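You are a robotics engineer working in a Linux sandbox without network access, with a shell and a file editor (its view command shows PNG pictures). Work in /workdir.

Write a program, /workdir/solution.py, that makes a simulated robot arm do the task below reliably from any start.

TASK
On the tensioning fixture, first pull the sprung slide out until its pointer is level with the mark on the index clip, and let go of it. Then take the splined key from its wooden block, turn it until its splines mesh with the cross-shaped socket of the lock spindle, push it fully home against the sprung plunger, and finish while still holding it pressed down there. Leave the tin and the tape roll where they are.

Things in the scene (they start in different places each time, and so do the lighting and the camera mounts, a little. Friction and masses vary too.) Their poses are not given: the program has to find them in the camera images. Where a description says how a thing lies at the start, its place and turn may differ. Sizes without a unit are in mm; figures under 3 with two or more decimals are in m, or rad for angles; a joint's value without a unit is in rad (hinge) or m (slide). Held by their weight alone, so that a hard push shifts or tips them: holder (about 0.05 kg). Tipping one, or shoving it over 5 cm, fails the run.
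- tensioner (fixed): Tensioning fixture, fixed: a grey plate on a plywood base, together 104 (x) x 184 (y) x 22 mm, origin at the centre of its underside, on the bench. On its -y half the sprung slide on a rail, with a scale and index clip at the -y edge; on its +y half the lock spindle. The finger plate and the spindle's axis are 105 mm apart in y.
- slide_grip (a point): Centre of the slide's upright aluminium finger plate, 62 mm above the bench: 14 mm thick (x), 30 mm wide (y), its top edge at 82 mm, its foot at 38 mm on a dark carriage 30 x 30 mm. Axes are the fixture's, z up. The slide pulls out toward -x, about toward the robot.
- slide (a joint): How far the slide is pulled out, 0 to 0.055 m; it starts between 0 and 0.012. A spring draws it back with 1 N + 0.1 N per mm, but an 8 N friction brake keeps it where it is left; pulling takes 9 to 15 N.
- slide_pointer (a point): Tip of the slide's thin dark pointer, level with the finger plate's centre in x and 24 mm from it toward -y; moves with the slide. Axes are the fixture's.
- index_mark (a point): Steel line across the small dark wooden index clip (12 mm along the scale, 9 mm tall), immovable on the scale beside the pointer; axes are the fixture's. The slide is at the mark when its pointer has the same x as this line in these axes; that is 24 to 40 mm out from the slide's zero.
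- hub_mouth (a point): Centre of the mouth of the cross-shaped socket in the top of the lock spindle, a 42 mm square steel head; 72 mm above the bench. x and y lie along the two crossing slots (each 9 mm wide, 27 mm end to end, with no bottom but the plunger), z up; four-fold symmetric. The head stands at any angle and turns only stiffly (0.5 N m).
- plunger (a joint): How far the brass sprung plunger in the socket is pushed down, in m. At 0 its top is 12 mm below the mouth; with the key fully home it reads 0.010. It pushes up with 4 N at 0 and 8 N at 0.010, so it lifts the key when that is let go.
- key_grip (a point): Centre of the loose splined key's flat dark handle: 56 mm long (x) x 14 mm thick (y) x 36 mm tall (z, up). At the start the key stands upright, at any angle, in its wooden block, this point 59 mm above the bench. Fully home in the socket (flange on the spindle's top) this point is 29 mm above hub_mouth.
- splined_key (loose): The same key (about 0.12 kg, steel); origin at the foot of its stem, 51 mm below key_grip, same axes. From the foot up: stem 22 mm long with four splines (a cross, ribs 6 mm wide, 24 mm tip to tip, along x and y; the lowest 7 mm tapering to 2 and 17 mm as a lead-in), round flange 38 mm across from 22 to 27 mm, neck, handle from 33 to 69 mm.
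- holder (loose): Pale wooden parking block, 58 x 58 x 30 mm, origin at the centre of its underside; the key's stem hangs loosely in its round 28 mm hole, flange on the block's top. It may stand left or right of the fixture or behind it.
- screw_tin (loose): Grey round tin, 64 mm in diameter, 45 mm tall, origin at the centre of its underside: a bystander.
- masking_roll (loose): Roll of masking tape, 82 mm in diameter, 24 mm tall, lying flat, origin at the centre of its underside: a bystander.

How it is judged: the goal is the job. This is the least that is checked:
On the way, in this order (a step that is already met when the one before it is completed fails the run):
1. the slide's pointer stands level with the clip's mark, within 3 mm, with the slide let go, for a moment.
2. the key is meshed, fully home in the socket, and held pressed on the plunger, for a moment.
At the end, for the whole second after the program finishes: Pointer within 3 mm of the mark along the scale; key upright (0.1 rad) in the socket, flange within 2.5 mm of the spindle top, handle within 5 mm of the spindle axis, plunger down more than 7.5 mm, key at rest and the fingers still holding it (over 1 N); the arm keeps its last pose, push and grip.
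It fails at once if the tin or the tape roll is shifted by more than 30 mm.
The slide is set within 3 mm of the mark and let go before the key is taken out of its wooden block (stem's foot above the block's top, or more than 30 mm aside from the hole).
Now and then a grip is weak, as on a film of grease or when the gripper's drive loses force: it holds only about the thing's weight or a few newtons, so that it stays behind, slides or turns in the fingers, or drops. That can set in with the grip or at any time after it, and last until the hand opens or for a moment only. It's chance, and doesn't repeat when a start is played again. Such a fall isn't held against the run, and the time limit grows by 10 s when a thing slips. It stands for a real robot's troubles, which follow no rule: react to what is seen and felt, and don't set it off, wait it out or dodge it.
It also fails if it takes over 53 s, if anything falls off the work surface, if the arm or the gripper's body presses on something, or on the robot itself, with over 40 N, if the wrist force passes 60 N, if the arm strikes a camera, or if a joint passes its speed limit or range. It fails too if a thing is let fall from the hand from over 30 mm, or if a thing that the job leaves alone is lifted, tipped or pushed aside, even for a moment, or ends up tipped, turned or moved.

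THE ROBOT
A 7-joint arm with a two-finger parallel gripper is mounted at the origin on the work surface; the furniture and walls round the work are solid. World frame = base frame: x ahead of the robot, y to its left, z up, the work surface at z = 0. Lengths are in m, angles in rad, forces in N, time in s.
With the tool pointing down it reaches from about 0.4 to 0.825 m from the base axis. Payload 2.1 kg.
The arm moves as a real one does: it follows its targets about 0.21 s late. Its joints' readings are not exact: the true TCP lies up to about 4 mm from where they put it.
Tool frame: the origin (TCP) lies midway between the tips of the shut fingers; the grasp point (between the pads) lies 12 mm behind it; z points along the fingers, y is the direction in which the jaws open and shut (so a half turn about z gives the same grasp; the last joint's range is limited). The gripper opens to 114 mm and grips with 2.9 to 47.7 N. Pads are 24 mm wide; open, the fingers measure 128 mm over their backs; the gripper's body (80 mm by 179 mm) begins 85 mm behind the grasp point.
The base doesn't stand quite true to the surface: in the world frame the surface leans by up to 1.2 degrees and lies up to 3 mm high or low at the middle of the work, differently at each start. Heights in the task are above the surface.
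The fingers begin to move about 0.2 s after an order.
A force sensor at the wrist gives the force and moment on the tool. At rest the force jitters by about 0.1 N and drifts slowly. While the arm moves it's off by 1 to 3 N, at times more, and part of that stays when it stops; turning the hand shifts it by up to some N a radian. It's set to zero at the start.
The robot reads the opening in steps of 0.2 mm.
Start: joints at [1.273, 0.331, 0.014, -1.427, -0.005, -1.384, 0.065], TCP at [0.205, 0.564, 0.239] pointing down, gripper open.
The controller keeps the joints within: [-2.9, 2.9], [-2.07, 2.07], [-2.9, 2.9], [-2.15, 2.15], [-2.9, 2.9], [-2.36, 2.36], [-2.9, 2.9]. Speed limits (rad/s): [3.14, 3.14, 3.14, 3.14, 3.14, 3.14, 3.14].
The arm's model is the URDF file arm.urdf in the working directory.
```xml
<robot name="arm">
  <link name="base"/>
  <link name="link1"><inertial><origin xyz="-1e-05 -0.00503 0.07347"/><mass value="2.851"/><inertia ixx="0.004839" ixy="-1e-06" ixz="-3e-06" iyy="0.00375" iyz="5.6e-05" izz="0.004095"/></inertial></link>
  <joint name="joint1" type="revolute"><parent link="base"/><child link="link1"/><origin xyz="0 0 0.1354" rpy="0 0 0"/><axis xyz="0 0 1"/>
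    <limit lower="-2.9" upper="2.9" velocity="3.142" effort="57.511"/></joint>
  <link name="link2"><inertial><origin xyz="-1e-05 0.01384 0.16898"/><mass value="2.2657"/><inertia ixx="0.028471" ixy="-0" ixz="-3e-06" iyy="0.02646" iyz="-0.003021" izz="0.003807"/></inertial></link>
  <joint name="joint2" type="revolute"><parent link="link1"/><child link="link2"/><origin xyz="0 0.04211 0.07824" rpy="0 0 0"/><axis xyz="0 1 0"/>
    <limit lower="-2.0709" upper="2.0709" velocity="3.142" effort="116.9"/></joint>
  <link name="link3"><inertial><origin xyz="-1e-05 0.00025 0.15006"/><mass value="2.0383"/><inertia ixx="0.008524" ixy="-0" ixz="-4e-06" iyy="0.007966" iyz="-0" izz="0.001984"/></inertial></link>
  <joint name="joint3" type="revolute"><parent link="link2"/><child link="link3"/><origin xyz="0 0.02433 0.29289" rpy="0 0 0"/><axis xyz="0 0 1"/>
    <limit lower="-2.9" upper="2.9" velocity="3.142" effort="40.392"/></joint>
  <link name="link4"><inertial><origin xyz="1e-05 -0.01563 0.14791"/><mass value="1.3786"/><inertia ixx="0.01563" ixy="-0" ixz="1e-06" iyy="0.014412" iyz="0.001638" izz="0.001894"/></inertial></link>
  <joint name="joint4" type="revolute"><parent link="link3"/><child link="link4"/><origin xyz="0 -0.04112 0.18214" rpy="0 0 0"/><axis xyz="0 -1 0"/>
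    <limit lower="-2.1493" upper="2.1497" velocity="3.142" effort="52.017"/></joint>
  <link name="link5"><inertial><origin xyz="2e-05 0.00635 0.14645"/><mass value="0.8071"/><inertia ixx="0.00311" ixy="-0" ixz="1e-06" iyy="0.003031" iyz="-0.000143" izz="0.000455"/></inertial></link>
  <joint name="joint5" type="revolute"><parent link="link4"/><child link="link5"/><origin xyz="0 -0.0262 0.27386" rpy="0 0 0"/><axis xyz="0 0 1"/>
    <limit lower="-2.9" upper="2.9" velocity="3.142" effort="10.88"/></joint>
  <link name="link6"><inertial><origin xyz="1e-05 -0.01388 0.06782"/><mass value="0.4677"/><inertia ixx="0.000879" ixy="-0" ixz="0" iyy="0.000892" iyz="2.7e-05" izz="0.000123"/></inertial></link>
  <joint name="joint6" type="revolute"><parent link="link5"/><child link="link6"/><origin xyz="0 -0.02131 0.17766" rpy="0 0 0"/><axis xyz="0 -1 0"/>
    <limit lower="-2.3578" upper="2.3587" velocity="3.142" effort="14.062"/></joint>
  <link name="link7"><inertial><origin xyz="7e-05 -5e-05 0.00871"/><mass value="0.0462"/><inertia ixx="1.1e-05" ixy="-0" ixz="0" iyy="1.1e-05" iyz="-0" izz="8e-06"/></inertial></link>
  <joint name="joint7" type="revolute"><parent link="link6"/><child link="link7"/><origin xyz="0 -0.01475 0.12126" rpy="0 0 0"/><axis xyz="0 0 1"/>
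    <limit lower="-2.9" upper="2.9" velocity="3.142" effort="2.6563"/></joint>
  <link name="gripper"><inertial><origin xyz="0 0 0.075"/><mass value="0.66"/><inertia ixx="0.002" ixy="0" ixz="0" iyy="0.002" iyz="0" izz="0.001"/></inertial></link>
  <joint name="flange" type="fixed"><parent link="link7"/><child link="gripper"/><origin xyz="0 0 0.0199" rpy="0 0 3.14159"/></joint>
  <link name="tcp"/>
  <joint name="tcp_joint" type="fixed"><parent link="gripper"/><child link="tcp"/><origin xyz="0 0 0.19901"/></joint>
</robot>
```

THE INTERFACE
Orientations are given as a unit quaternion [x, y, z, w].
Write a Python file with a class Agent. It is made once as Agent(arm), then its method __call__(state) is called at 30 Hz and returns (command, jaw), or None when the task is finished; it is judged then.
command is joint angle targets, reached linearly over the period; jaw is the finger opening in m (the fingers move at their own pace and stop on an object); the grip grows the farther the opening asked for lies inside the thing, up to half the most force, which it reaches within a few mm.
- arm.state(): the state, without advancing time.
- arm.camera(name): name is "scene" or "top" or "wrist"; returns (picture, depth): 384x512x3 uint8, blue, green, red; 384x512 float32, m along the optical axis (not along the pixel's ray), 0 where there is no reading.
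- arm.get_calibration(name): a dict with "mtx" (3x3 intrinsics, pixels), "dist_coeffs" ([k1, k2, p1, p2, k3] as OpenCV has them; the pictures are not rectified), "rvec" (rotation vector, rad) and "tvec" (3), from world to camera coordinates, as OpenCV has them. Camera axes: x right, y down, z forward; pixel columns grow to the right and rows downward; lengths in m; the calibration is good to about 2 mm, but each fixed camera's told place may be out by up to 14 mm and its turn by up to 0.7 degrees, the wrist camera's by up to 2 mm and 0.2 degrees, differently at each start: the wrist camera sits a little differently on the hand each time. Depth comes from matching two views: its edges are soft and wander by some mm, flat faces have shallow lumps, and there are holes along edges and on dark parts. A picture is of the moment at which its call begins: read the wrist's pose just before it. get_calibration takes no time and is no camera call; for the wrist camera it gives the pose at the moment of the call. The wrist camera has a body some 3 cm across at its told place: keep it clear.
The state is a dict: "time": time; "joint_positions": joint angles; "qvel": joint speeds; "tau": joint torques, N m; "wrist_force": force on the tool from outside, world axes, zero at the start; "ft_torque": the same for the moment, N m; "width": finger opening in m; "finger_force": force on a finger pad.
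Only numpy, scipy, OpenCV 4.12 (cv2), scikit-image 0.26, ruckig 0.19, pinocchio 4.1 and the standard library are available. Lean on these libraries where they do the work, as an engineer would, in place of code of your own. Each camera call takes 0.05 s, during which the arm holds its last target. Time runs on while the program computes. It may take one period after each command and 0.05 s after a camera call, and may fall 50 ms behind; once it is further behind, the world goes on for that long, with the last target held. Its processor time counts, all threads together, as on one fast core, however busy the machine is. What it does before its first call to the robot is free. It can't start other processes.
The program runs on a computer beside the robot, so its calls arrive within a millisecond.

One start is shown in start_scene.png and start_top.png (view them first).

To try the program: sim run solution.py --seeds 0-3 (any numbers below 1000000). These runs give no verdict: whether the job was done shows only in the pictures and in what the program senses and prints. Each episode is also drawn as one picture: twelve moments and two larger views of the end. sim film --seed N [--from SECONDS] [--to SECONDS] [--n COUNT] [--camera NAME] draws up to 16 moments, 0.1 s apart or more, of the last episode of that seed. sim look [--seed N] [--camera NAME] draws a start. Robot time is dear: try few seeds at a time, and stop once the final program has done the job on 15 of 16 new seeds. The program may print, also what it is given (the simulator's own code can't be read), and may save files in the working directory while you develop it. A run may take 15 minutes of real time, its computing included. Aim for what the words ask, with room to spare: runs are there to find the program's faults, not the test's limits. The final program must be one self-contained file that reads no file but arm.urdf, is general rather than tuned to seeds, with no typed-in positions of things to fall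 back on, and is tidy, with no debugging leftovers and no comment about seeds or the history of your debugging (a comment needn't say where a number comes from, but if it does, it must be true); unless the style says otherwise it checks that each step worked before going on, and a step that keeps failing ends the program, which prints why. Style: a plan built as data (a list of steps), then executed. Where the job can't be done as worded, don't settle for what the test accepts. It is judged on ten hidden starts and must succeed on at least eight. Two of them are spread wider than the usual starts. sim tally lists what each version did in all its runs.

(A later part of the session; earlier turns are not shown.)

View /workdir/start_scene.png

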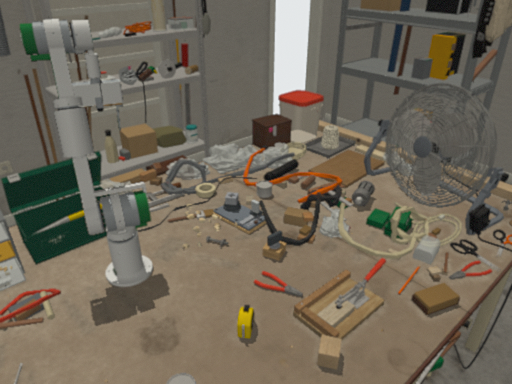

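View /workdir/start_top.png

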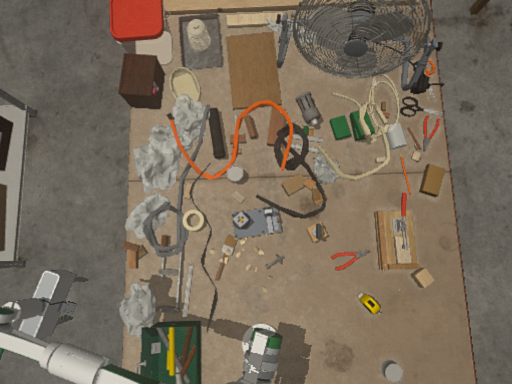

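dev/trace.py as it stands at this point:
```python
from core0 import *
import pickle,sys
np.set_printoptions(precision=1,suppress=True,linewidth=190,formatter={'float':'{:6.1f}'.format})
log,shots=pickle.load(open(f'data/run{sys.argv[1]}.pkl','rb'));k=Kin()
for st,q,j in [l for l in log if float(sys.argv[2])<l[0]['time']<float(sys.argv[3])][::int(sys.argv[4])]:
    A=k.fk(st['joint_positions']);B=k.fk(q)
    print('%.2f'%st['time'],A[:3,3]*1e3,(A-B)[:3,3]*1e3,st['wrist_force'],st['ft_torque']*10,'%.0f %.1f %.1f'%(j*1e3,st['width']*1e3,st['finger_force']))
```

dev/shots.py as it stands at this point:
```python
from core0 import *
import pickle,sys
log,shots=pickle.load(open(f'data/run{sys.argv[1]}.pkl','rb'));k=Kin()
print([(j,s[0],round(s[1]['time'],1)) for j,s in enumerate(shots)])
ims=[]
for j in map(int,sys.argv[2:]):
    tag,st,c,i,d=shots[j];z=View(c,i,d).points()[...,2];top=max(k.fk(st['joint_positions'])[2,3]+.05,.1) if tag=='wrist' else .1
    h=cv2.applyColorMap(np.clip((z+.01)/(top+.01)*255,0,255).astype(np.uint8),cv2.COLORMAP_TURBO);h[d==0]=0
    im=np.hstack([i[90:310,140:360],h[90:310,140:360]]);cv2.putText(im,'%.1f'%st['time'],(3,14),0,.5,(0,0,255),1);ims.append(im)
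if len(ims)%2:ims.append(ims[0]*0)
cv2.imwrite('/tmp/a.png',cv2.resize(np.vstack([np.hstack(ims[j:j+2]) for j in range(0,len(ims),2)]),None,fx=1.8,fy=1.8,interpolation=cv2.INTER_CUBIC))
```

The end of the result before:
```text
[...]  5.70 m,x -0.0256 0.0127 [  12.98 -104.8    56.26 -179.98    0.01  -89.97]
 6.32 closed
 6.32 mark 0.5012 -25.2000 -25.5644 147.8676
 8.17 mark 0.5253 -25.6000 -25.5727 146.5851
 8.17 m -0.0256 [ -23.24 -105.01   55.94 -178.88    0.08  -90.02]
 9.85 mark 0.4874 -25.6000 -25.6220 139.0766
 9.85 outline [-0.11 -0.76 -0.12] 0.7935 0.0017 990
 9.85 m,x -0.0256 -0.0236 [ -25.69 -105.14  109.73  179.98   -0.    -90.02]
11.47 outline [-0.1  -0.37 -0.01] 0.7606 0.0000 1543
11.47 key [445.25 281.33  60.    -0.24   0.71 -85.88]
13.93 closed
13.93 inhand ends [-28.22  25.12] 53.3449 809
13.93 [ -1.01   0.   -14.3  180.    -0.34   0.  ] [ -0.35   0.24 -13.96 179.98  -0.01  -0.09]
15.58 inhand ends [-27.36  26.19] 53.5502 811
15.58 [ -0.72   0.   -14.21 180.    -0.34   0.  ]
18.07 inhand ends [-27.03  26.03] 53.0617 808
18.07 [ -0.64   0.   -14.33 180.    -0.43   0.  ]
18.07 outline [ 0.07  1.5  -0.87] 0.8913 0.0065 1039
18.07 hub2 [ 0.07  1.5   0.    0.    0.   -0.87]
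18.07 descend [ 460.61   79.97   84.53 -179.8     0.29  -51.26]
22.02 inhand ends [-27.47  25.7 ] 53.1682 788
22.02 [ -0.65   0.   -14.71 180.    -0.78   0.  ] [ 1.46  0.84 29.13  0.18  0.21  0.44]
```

```bash
cd /workdir; python3 dev/trace.py 5 6.3 8.9 2; echo; python3 dev/trace.py 5 13.5 16 3; echo; python3 dev/trace.py 5 17.6 22 2; python3 dev/shots.py 5 6 7 9 11 12 13
```

View /tmp/a.png

View /workdir/pics/film_12_5.png

```text
6.32 [ 462.8  -25.7   52.8] [   1.3   -0.1    0.0] [   1.8   -2.7   -0.1] [  -2.0   -0.3   -1.3] 0 14.0 23.9
6.43 [ 462.8  -25.7   52.8] [   3.6   -0.3    0.0] [   2.0   -2.6   -0.1] [  -1.9   -0.3   -1.2] 0 14.0 23.9
6.50 [ 462.8  -25.7   52.8] [   6.0   -0.5   -0.1] [   2.4   -2.5    3.4] [  -1.3   -0.5   -1.4] 0 14.0 23.9
6.57 [ 462.8  -25.7   52.7] [   8.3   -0.7   -0.1] [   2.7   -2.3    5.6] [  -0.7    0.1   -1.3] 0 14.0 23.9
6.63 [ 462.8  -25.7   52.7] [  10.6   -0.9   -0.1] [   4.1   -2.3    4.2] [  -1.0   -0.9   -1.3] 0 14.0 23.9
6.70 [ 462.8  -25.7   52.8] [  12.9   -1.1   -0.1] [   8.4   -2.4    0.7] [  -1.5   -9.0   -1.6] 0 14.0 24.0
6.77 [ 462.4  -25.7   52.8] [  14.9   -1.3   -0.1] [  10.9   -2.9   -3.3] [  -1.6  -14.4   -1.6] 0 14.0 24.1
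6.83 [ 460.5  -25.6   52.8] [  15.3   -1.4   -0.1] [  11.5   -2.4   -3.7] [  -1.0  -14.6   -1.4] 0 14.0 24.1
6.90 [ 458.5  -25.4   52.8] [  15.6   -1.4   -0.1] [  11.5   -1.8   -4.2] [  -0.6  -15.0   -1.4] 0 14.0 24.2
6.97 [ 456.3  -25.2   52.8] [  15.8   -1.4   -0.1] [  11.9   -1.5   -4.3] [  -0.2  -15.6   -1.2] 0 14.0 24.2
7.03 [ 454.2  -25.0   52.8] [  16.0   -1.4   -0.1] [  12.4   -2.0   -4.6] [  -0.4  -16.1   -1.5] 0 14.0 24.1
7.10 [ 452.0  -24.8   52.8] [  16.1   -1.4   -0.1] [  12.1   -2.0   -4.6] [  -0.2  -16.6   -1.5] 0 14.0 24.2
7.17 [ 449.8  -24.6   52.8] [  16.2   -1.4   -0.1] [  11.8   -1.7   -4.6] [  -0.5  -16.7   -1.5] 0 14.0 24.2
7.23 [ 447.6  -24.4   52.8] [  16.4   -1.4   -0.1] [  12.6   -2.0   -5.1] [  -0.4  -17.3   -1.5] 0 14.0 24.2
7.30 [ 445.4  -24.3   52.9] [  16.5   -1.4   -0.1] [  12.7   -2.1   -5.5] [  -0.5  -17.3   -1.3] 0 14.0 24.2
7.37 [ 443.2  -24.1   52.9] [  16.6   -1.4   -0.1] [  13.4   -1.8   -5.7] [  -0.6  -18.1   -1.6] 0 14.0 24.2
7.43 [ 441.0  -23.9   52.9] [  16.7   -1.5   -0.1] [  13.4   -2.1   -5.8] [  -0.6  -18.3   -1.4] 0 14.0 24.2
7.50 [ 438.8  -23.7   52.9] [  16.9   -1.5   -0.1] [  14.4   -2.0   -6.4] [  -0.7  -19.1   -1.5] 0 14.0 24.2
7.57 [ 436.6  -23.5   52.9] [  16.7   -1.4   -0.1] [  13.8   -2.2   -6.8] [  -0.7  -19.6   -1.5] 0 14.0 24.2
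7.63 [ 434.4  -23.3   52.9] [  15.9   -1.4   -0.1] [  13.9   -2.2   -7.3] [  -0.9  -19.9   -1.5] 0 14.0 24.2
7.70 [ 432.3  -23.1   52.9] [  14.4   -1.2   -0.1] [  14.1   -2.6   -7.5] [  -1.2  -19.8   -1.7] 0 14.0 24.2
7.77 [ 430.4  -22.9   52.9] [  12.8   -1.1   -0.1] [  14.4   -1.9   -7.5] [  -0.9  -20.3   -1.7] 0 14.0 24.2
7.83 [ 429.0  -22.8   52.9] [  11.3   -1.0   -0.1] [  14.0   -2.1   -8.0] [  -0.9  -20.0   -1.6] 0 14.0 24.2
7.90 [ 427.9  -22.7   52.9] [  10.3   -0.9   -0.1] [  14.4   -1.9   -7.6] [  -0.9  -20.0   -1.6] 0 14.0 24.2
7.97 [ 427.3  -22.7   52.9] [   9.7   -0.8   -0.1] [  14.4   -1.8   -7.6] [  -1.0  -20.0   -1.5] 0 14.0 24.2
8.03 [ 427.0  -22.7   52.9] [   9.3   -0.8   -0.1] [  14.2   -1.8   -7.7] [  -0.9  -20.1   -1.4] 0 14.0 24.2
8.10 [ 426.8  -22.6   52.9] [   9.2   -0.8   -0.1] [  14.2   -1.8   -7.5] [  -0.7  -19.9   -1.3] 0 14.0 24.2
8.17 [ 426.7  -22.6   52.9] [   9.0   -0.8   -0.1] [  14.1   -1.9   -7.3] [  -0.7  -20.1   -1.5] 40 14.0 24.2
8.28 [ 426.6  -22.6   52.9] [   8.2   -0.7   -0.1] [  14.0   -1.9   -7.4] [  -0.8  -19.9   -1.4] 40 14.0 24.2
8.35 [ 426.6  -22.6   52.9] [   6.2   -0.5   -0.1] [  14.2   -1.9   -7.4] [  -0.8  -19.9   -1.4] 40 14.0 24.2
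8.42 [ 426.6  -22.6   52.9] [   3.8   -0.3   -0.1] [  14.0   -1.7   -7.4] [  -0.8  -20.0   -1.5] 40 14.0 24.2
8.48 [ 424.4  -22.4   52.8] [   0.3   -0.0   -0.2] [   7.1   -1.2   -2.3] [   0.4  -11.9   -1.4] 40 18.6 2.9
8.55 [ 420.3  -22.8   52.4] [  -4.0   -0.4   -0.6] [   2.0   -1.5   -0.2] [  -1.6   -1.0   -1.2] 40 26.6 0.0
8.62 [ 416.9  -23.2   51.6] [  -7.5   -0.8   -1.5] [   0.4   -2.0   -0.3] [  -1.9    0.0   -1.1] 40 35.2 0.0
8.68 [ 418.4  -22.9   51.6] [  -5.9   -0.4   -1.7] [   1.8   -2.7   -0.4] [  -1.7   -0.9   -1.3] 40 38.9 0.0
8.75 [ 420.4  -23.0   52.0] [  -4.0   -0.6   -3.2] [   1.9   -2.8    0.0] [  -2.0   -0.7   -1.1] 40 39.6 0.0
8.82 [ 422.2  -22.8   52.5] [  -2.2   -0.3   -7.5] [   1.1   -2.4    0.2] [  -1.9   -0.5   -1.0] 40 39.8 0.0
8.88 [ 423.7  -22.8   53.3] [  -0.8   -0.2  -14.4] [   1.3   -2.4    0.2] [  -1.9   -0.7   -1.4] 40 40.1 0.0

13.53 [ 445.5  281.1   46.1] [   0.3   -0.4    0.1] [   1.6   -2.8   -0.3] [  -2.1   -0.9   -1.2] 0 40.1 0.0
13.63 [ 445.5  281.1   46.1] [   0.3   -0.4    0.0] [   1.4   -2.8   -0.4] [  -1.9   -0.8   -1.2] 0 31.7 0.0
13.73 [ 445.5  281.1   46.0] [   0.3   -0.4    0.0] [   1.5   -2.8   -0.1] [  -2.0   -0.8   -1.4] 0 18.9 0.0
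13.83 [ 445.5  281.1   46.0] [   0.3   -0.4    0.0] [   1.8   -2.8   -0.4] [  -2.5   -1.2   -1.2] 0 14.0 23.8
13.93 [ 445.5  281.2   46.0] [   0.3   -0.3   -0.0] [   2.0   -2.9   -0.1] [  -2.2   -1.3   -1.3] 0 14.0 23.8
14.08 [ 445.4  281.3   46.0] [   0.2   -0.2   -2.1] [   1.7   -2.9   -0.2] [  -2.4   -1.4   -1.4] 0 14.0 23.8
14.18 [ 445.4  281.3   46.0] [   0.1   -0.1  -10.2] [   1.6   -2.8   -0.1] [  -2.2   -1.5   -1.3] 0 14.0 23.8
14.28 [ 445.2  281.4   46.3] [  -0.1    0.1  -21.5] [   2.8   -1.9   -3.0] [  -1.0   -2.0   -1.3] 0 14.0 23.8
14.38 [ 442.1  279.0   51.8] [  -3.2   -2.1  -27.8] [   1.9   -3.0   -2.3] [  -1.9   -0.9   -1.2] 0 14.0 23.8
14.48 [ 442.9  279.6   62.5] [  -2.5   -1.3  -29.0] [   1.8   -2.6   -2.1] [  -2.0   -0.9   -1.2] 0 14.0 23.8
14.58 [ 445.2  281.3   74.8] [  -0.3    0.5  -28.6] [   2.1   -2.8   -1.4] [  -1.8   -0.7   -1.2] 0 14.0 23.8
14.68 [ 445.7  281.8   87.1] [   0.2    1.2  -28.2] [   1.5   -2.5   -0.5] [  -1.9   -0.7   -1.2] 0 14.0 23.8
14.78 [ 445.2  281.5   99.1] [  -0.3    0.9  -28.0] [   2.0   -3.1   -2.2] [  -2.2   -0.7   -1.2] 0 14.0 23.8
14.88 [ 445.0  281.3  111.1] [  -0.6    0.9  -27.0] [   1.4   -2.7   -1.6] [  -1.7   -1.0   -1.2] 0 14.0 23.8
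14.98 [ 445.3  281.1  122.9] [  -0.4    0.8  -21.2] [   2.7   -1.9   -1.3] [  -2.0   -0.7   -1.2] 0 14.0 23.8
15.08 [ 445.7  280.9  133.2] [  -0.0    0.6  -11.8] [   1.9   -1.3   -1.9] [  -1.9   -0.9   -1.3] 0 14.0 23.8
15.18 [ 445.8  280.6  139.8] [   0.1    0.3   -5.2] [   0.9   -2.1   -1.0] [  -1.8   -0.6   -1.1] 0 14.0 23.8
15.28 [ 445.7  280.3  142.7] [   0.0    0.0   -2.3] [   1.2   -2.5   -1.6] [  -1.7   -0.7   -1.1] 0 14.0 23.8
15.38 [ 445.6  280.1  143.9] [  -0.1   -0.2   -1.1] [   1.6   -2.4   -2.0] [  -2.0   -1.0   -1.2] 0 14.0 23.8
15.48 [ 445.6  280.2  144.4] [  -0.1   -0.1   -0.6] [   1.4   -2.2   -1.8] [  -1.9   -0.8   -1.1] 0 14.0 23.8
15.58 [ 445.6  280.2  144.6] [  -0.1   -0.0   -0.3] [   1.5   -2.5   -1.8] [  -1.9   -0.9   -1.2] 0 14.0 23.8
15.73 [ 445.6  280.3  144.8] [  -0.6    1.6   -0.2] [   1.6   -2.5   -1.8] [  -2.1   -0.8   -1.3] 0 14.0 23.8
15.83 [ 445.7  280.1  145.0] [  -2.2    7.8    0.0] [   1.7   -2.5   -1.6] [  -1.7   -0.8   -1.2] 0 14.0 23.8
15.93 [ 446.8  278.5  145.6] [  -4.1   17.8    0.8] [   0.6   -2.1   -1.6] [  -1.7   -0.6   -1.1] 0 14.0 23.8

17.63 [ 459.5   80.4  121.3] [  -0.1    1.7    6.7] [   1.5   -2.0   -1.7] [  -1.5   -1.2   -1.0] 0 14.0 23.8
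17.70 [ 459.4   80.2  118.5] [  -0.2    1.5    3.9] [   1.6   -1.9   -2.2] [  -1.3   -1.1   -0.8] 0 14.0 23.8
17.77 [ 459.5   79.8  116.8] [  -0.1    1.2    2.2] [   2.0   -1.4   -2.2] [  -1.5   -1.0   -0.9] 0 14.0 23.8
17.83 [ 459.6   79.5  115.9] [  -0.0    0.8    1.3] [   1.7   -1.8   -2.0] [  -1.6   -1.0   -0.9] 0 14.0 23.8
17.90 [ 459.6   79.2  115.4] [   0.0    0.5    0.8] [   2.0   -2.1   -1.9] [  -1.5   -1.3   -1.1] 0 14.0 23.8
17.97 [ 459.6   79.0  115.1] [   0.0    0.3    0.5] [   2.0   -1.7   -1.9] [  -1.4   -1.3   -1.0] 0 14.0 23.8
18.03 [ 459.7   78.9  114.9] [   0.1    0.2    0.3] [   2.1   -1.7   -1.4] [  -1.5   -1.4   -1.0] 0 14.0 23.8
18.15 [ 459.7   78.7  114.8] [   0.0    0.1    0.4] [   1.9   -2.0   -1.6] [  -1.6   -1.2   -1.0] 0 14.0 23.8
18.22 [ 459.7   78.7  114.7] [   0.0    0.0    1.5] [   1.7   -2.1   -1.6] [  -1.4   -1.1   -0.8] 0 14.0 23.8
18.28 [ 459.7   78.7  114.6] [   0.0   -0.1    2.7] [   1.8   -1.8   -1.6] [  -1.3   -1.2   -0.7] 0 14.0 23.8
18.35 [ 459.7   78.7  114.1] [   0.0   -0.1    3.5] [   1.9   -1.4   -1.2] [  -1.2   -1.1   -1.0] 0 14.0 23.8
18.42 [ 459.7   78.7  113.3] [   0.0   -0.2    4.0] [   2.1   -1.7   -1.1] [  -1.3   -1.1   -0.9] 0 14.0 23.8
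18.48 [ 459.7   78.6  112.2] [  -0.0   -0.2    4.3] [   2.5   -2.5   -1.4] [  -1.3   -1.1   -1.0] 0 14.0 23.8
18.55 [ 459.7   78.6  111.0] [  -0.0   -0.3    4.4] [   2.3   -1.6   -1.7] [  -1.3   -1.2   -1.0] 0 14.0 23.8
18.62 [ 459.7   78.6  109.8] [  -0.0   -0.3    4.5] [   1.7   -1.5   -0.9] [  -1.4   -1.0   -0.5] 0 14.0 23.8
18.68 [ 459.7   78.6  108.5] [  -0.0   -0.4    4.6] [   1.6   -1.8   -1.5] [  -1.4   -1.0   -0.8] 0 14.0 23.8
18.75 [ 459.8   78.6  107.2] [  -0.0   -0.4    4.6] [   2.1   -2.0   -1.6] [  -1.3   -1.2   -1.0] 0 14.0 23.8
18.82 [ 459.8   78.6  105.9] [  -0.0   -0.5    4.6] [   2.0   -1.6   -1.5] [  -1.5   -1.1   -0.9] 0 14.0 23.8
18.88 [ 459.8   78.6  104.6] [  -0.0   -0.5    4.6] [   1.8   -1.7   -1.1] [  -1.1   -1.3   -1.0] 0 14.0 23.8
18.95 [ 459.8   78.6  103.3] [   0.0   -0.5    4.6] [   2.1   -1.4   -1.3] [  -1.3   -1.3   -1.0] 0 14.0 23.8
19.02 [ 459.9   78.6  102.0] [   0.0   -0.6    4.6] [   1.8   -1.3   -1.4] [  -1.3   -1.0   -0.9] 0 14.0 23.8
19.08 [ 459.9   78.6  100.6] [   0.0   -0.6    4.6] [   1.8   -2.0   -1.4] [  -1.4   -1.1   -1.0] 0 14.0 23.8
19.15 [ 459.9   78.5   99.3] [   0.0   -0.7    4.6] [   1.6   -1.7   -1.5] [  -1.3   -1.0   -0.8] 0 14.0 23.8
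19.22 [ 460.0   78.5   98.0] [   0.0   -0.7    4.6] [   2.1   -1.7   -1.2] [  -1.2   -1.0   -0.7] 0 14.0 23.8
19.28 [ 460.0   78.7   96.7] [   0.0   -0.6    4.6] [   2.0   -1.6   -1.4] [  -1.2   -1.0   -1.2] 0 14.0 23.8
19.35 [ 460.0   78.8   95.3] [   0.0   -0.5    4.6] [   2.4   -1.5   -1.5] [  -1.4   -1.4   -1.1] 0 14.0 23.8
19.42 [ 460.0   78.9   94.4] [   0.0   -0.5    5.1] [   1.6   -1.9    2.9] [  -1.3    0.3   -1.2] 0 14.0 23.8
19.48 [ 460.5   79.0   93.6] [   0.5   -0.4    5.5] [   1.8   -1.9    2.9] [  -1.5   -0.0   -1.0] 0 14.0 23.8
19.55 [ 460.5   79.1   92.3] [   0.5   -0.4    5.6] [   1.8   -2.2    3.4] [  -1.8    0.3   -1.0] 0 14.0 23.8
19.62 [ 460.5   79.1   90.9] [   0.5   -0.4    5.5] [   1.4   -1.5    4.0] [  -1.8    0.5   -1.2] 0 14.0 23.8
19.68 [ 460.5   79.1   89.6] [   0.4   -0.4    5.5] [   1.4   -1.7    4.3] [  -1.7    0.8   -1.0] 0 14.0 23.8
19.75 [ 460.5   79.2   88.2] [   0.4   -0.4    5.4] [   1.6   -2.3    5.2] [  -1.9    0.8   -1.0] 0 14.0 23.8
19.82 [ 460.5   79.2   86.8] [   0.4   -0.4    5.4] [   1.4   -2.2    5.5] [  -2.4    1.3   -0.9] 0 14.0 23.8
19.88 [ 460.5   79.2   85.5] [   0.4   -0.4    5.4] [   1.0   -2.3    5.7] [  -2.4    1.7   -0.7] 0 14.0 23.8
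19.95 [ 460.6   79.3   84.6] [   0.5   -0.4    5.8] [   0.0   -2.7   10.0] [  -2.0    3.8   -0.9] 0 14.0 23.8
20.02 [ 461.1   79.3   84.5] [   0.9   -0.4    6.4] [  -0.7   -2.9   17.2] [  -0.9    6.7   -0.9] 0 14.0 23.8
20.08 [ 461.9   79.4   84.4] [   1.8   -0.2    6.3] [  -1.4   -2.8   20.7] [  -1.0    7.8   -0.4] 0 14.0 23.9
20.15 [ 462.2   79.4   84.3] [   2.0   -0.3    6.2] [  -2.6   -2.4   24.4] [  -0.8   10.7   -0.7] 0 14.0 23.9
20.22 [ 462.2   79.4   84.3] [   2.1   -0.3    6.1] [  -3.3   -2.4   26.4] [  -0.9   12.6   -0.6] 0 14.0 23.9
20.28 [ 462.2   79.4   84.3] [   2.1   -0.3    6.1] [  -4.1   -2.5   27.2] [  -1.0   13.8   -0.6] 0 14.0 23.9
20.35 [ 462.2   79.4   84.3] [   2.1   -0.3    6.1] [  -4.3   -2.5   27.6] [  -1.2   14.3   -0.5] 0 14.0 23.9
20.42 [ 462.2   79.4   84.3] [   2.1   -0.3    6.1] [  -4.5   -2.7   27.8] [  -1.3   14.7   -0.4] 0 14.0 23.9
20.48 [ 462.2   79.4   84.3] [   2.1   -0.3    6.1] [  -4.4   -2.3   28.0] [  -1.4   14.6   -0.5] 0 14.0 23.9
20.55 [ 462.2   79.3   84.3] [   2.1   -0.3    6.1] [  -4.6   -2.5   28.0] [  -1.3   14.8   -0.4] 0 14.0 23.9
20.62 [ 462.2   79.3   84.3] [   2.1   -0.3    6.1] [  -4.5   -2.5   28.1] [  -1.3   14.9   -0.4] 0 14.0 23.9
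20.68 [ 462.2   79.3   84.3] [   2.1   -0.3    6.1] [  -4.6   -2.4   28.1] [  -1.3   14.9   -0.3] 0 14.0 23.9
20.75 [ 462.2   79.4   84.3] [   2.1   -0.3    6.1] [  -4.6   -2.6   28.1] [  -1.2   14.9   -0.5] 0 14.0 23.9
20.82 [ 462.2   79.4   84.3] [   2.1   -0.3    6.1] [  -4.5   -2.6   28.2] [  -1.3   14.9   -0.4] 0 14.0 23.9
20.88 [ 462.2   79.4   84.3] [   2.1   -0.3    6.1] [  -4.6   -2.7   28.1] [  -1.5   14.9   -0.3] 0 14.0 23.9
20.95 [ 462.2   79.4   84.3] [   2.1   -0.3    6.1] [  -4.5   -2.5   28.1] [  -1.3   14.9   -0.2] 0 14.0 23.9
21.02 [ 462.2   79.4   84.3] [   2.1   -0.3    6.1] [  -4.7   -2.6   28.2] [  -1.4   14.8   -0.4] 0 14.0 23.9
21.08 [ 462.2   79.3   84.3] [   2.1   -0.3    6.1] [  -4.7   -2.3   28.2] [  -1.4   15.0   -0.4] 0 14.0 23.9
21.15 [ 462.2   79.3   84.3] [   2.1   -0.3    6.1] [  -4.6   -2.6   28.2] [  -1.3   15.0   -0.4] 0 14.0 23.9
21.22 [ 462.2   79.4   84.3] [   2.1   -0.3    6.1] [  -4.5   -2.7   28.2] [  -1.3   15.1   -0.5] 0 14.0 23.9
21.28 [ 462.2   79.4   84.3] [   2.1   -0.3    6.1] [  -4.5   -2.5   28.2] [  -1.2   15.0   -0.4] 0 14.0 23.9
21.35 [ 462.2   79.4   84.3] [   2.1   -0.3    6.1] [  -4.7   -2.4   28.0] [  -1.4   14.8   -0.4] 0 14.0 23.9
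21.42 [ 462.2   79.4   84.3] [   2.1   -0.3    6.1] [  -4.7   -2.5   28.0] [  -1.2   14.9   -0.4] 0 14.0 23.9
21.48 [ 462.2   79.4   84.3] [   2.1   -0.3    6.1] [  -4.6   -2.5   28.2] [  -1.3   15.1   -0.4] 0 14.0 23.9
21.55 [ 462.2   79.3   84.3] [   2.1   -0.3    6.1] [  -4.5   -2.6   28.3] [  -1.3   14.8   -0.5] 0 14.0 23.9
21.62 [ 462.2   79.4   84.3] [   2.1   -0.3    6.1] [  -4.6   -2.6   28.1] [  -1.3   15.0   -0.4] 0 14.0 23.9
21.68 [ 462.2   79.3   84.3] [   2.1   -0.3    6.1] [  -4.6   -2.5   28.2] [  -1.3   14.9   -0.4] 0 14.0 23.9
21.75 [ 462.2   79.4   84.3] [   2.1   -0.3    6.1] [  -4.5   -2.5   28.3] [  -1.4   14.9   -0.2] 0 14.0 23.9
21.82 [ 462.2   79.4   84.3] [   2.1   -0.3    6.1] [  -4.7   -2.6   28.2] [  -1.3   14.9   -0.4] 0 14.0 23.9
21.88 [ 462.2   79.4   84.3] [   2.1   -0.3    6.1] [  -4.6   -2.5   28.2] [  -1.3   15.0   -0.3] 0 14.0 23.9
21.95 [ 462.2   79.3   84.3] [   2.1   -0.3    6.1] [  -4.5   -2.5   28.1] [  -1.4   14.8   -0.5] 0 14.0 23.9
[(0, 'wrist', 0.0), (1, 'top', 0.1), (2, 'top', 0.1), (3, 'wrist', 3.4), (4, 'wrist', 5.7), (5, 'wrist', 6.3), (6, 'wrist', 8.2), (7, 'wrist', 9.8), (8, 'wrist', 11.5), (9, 'wrist', 13.3), (10, 'wrist', 13.9), (11, 'wrist', 15.6), (12, 'wrist', 18.1), (13, 'wrist', 22.0)]
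```

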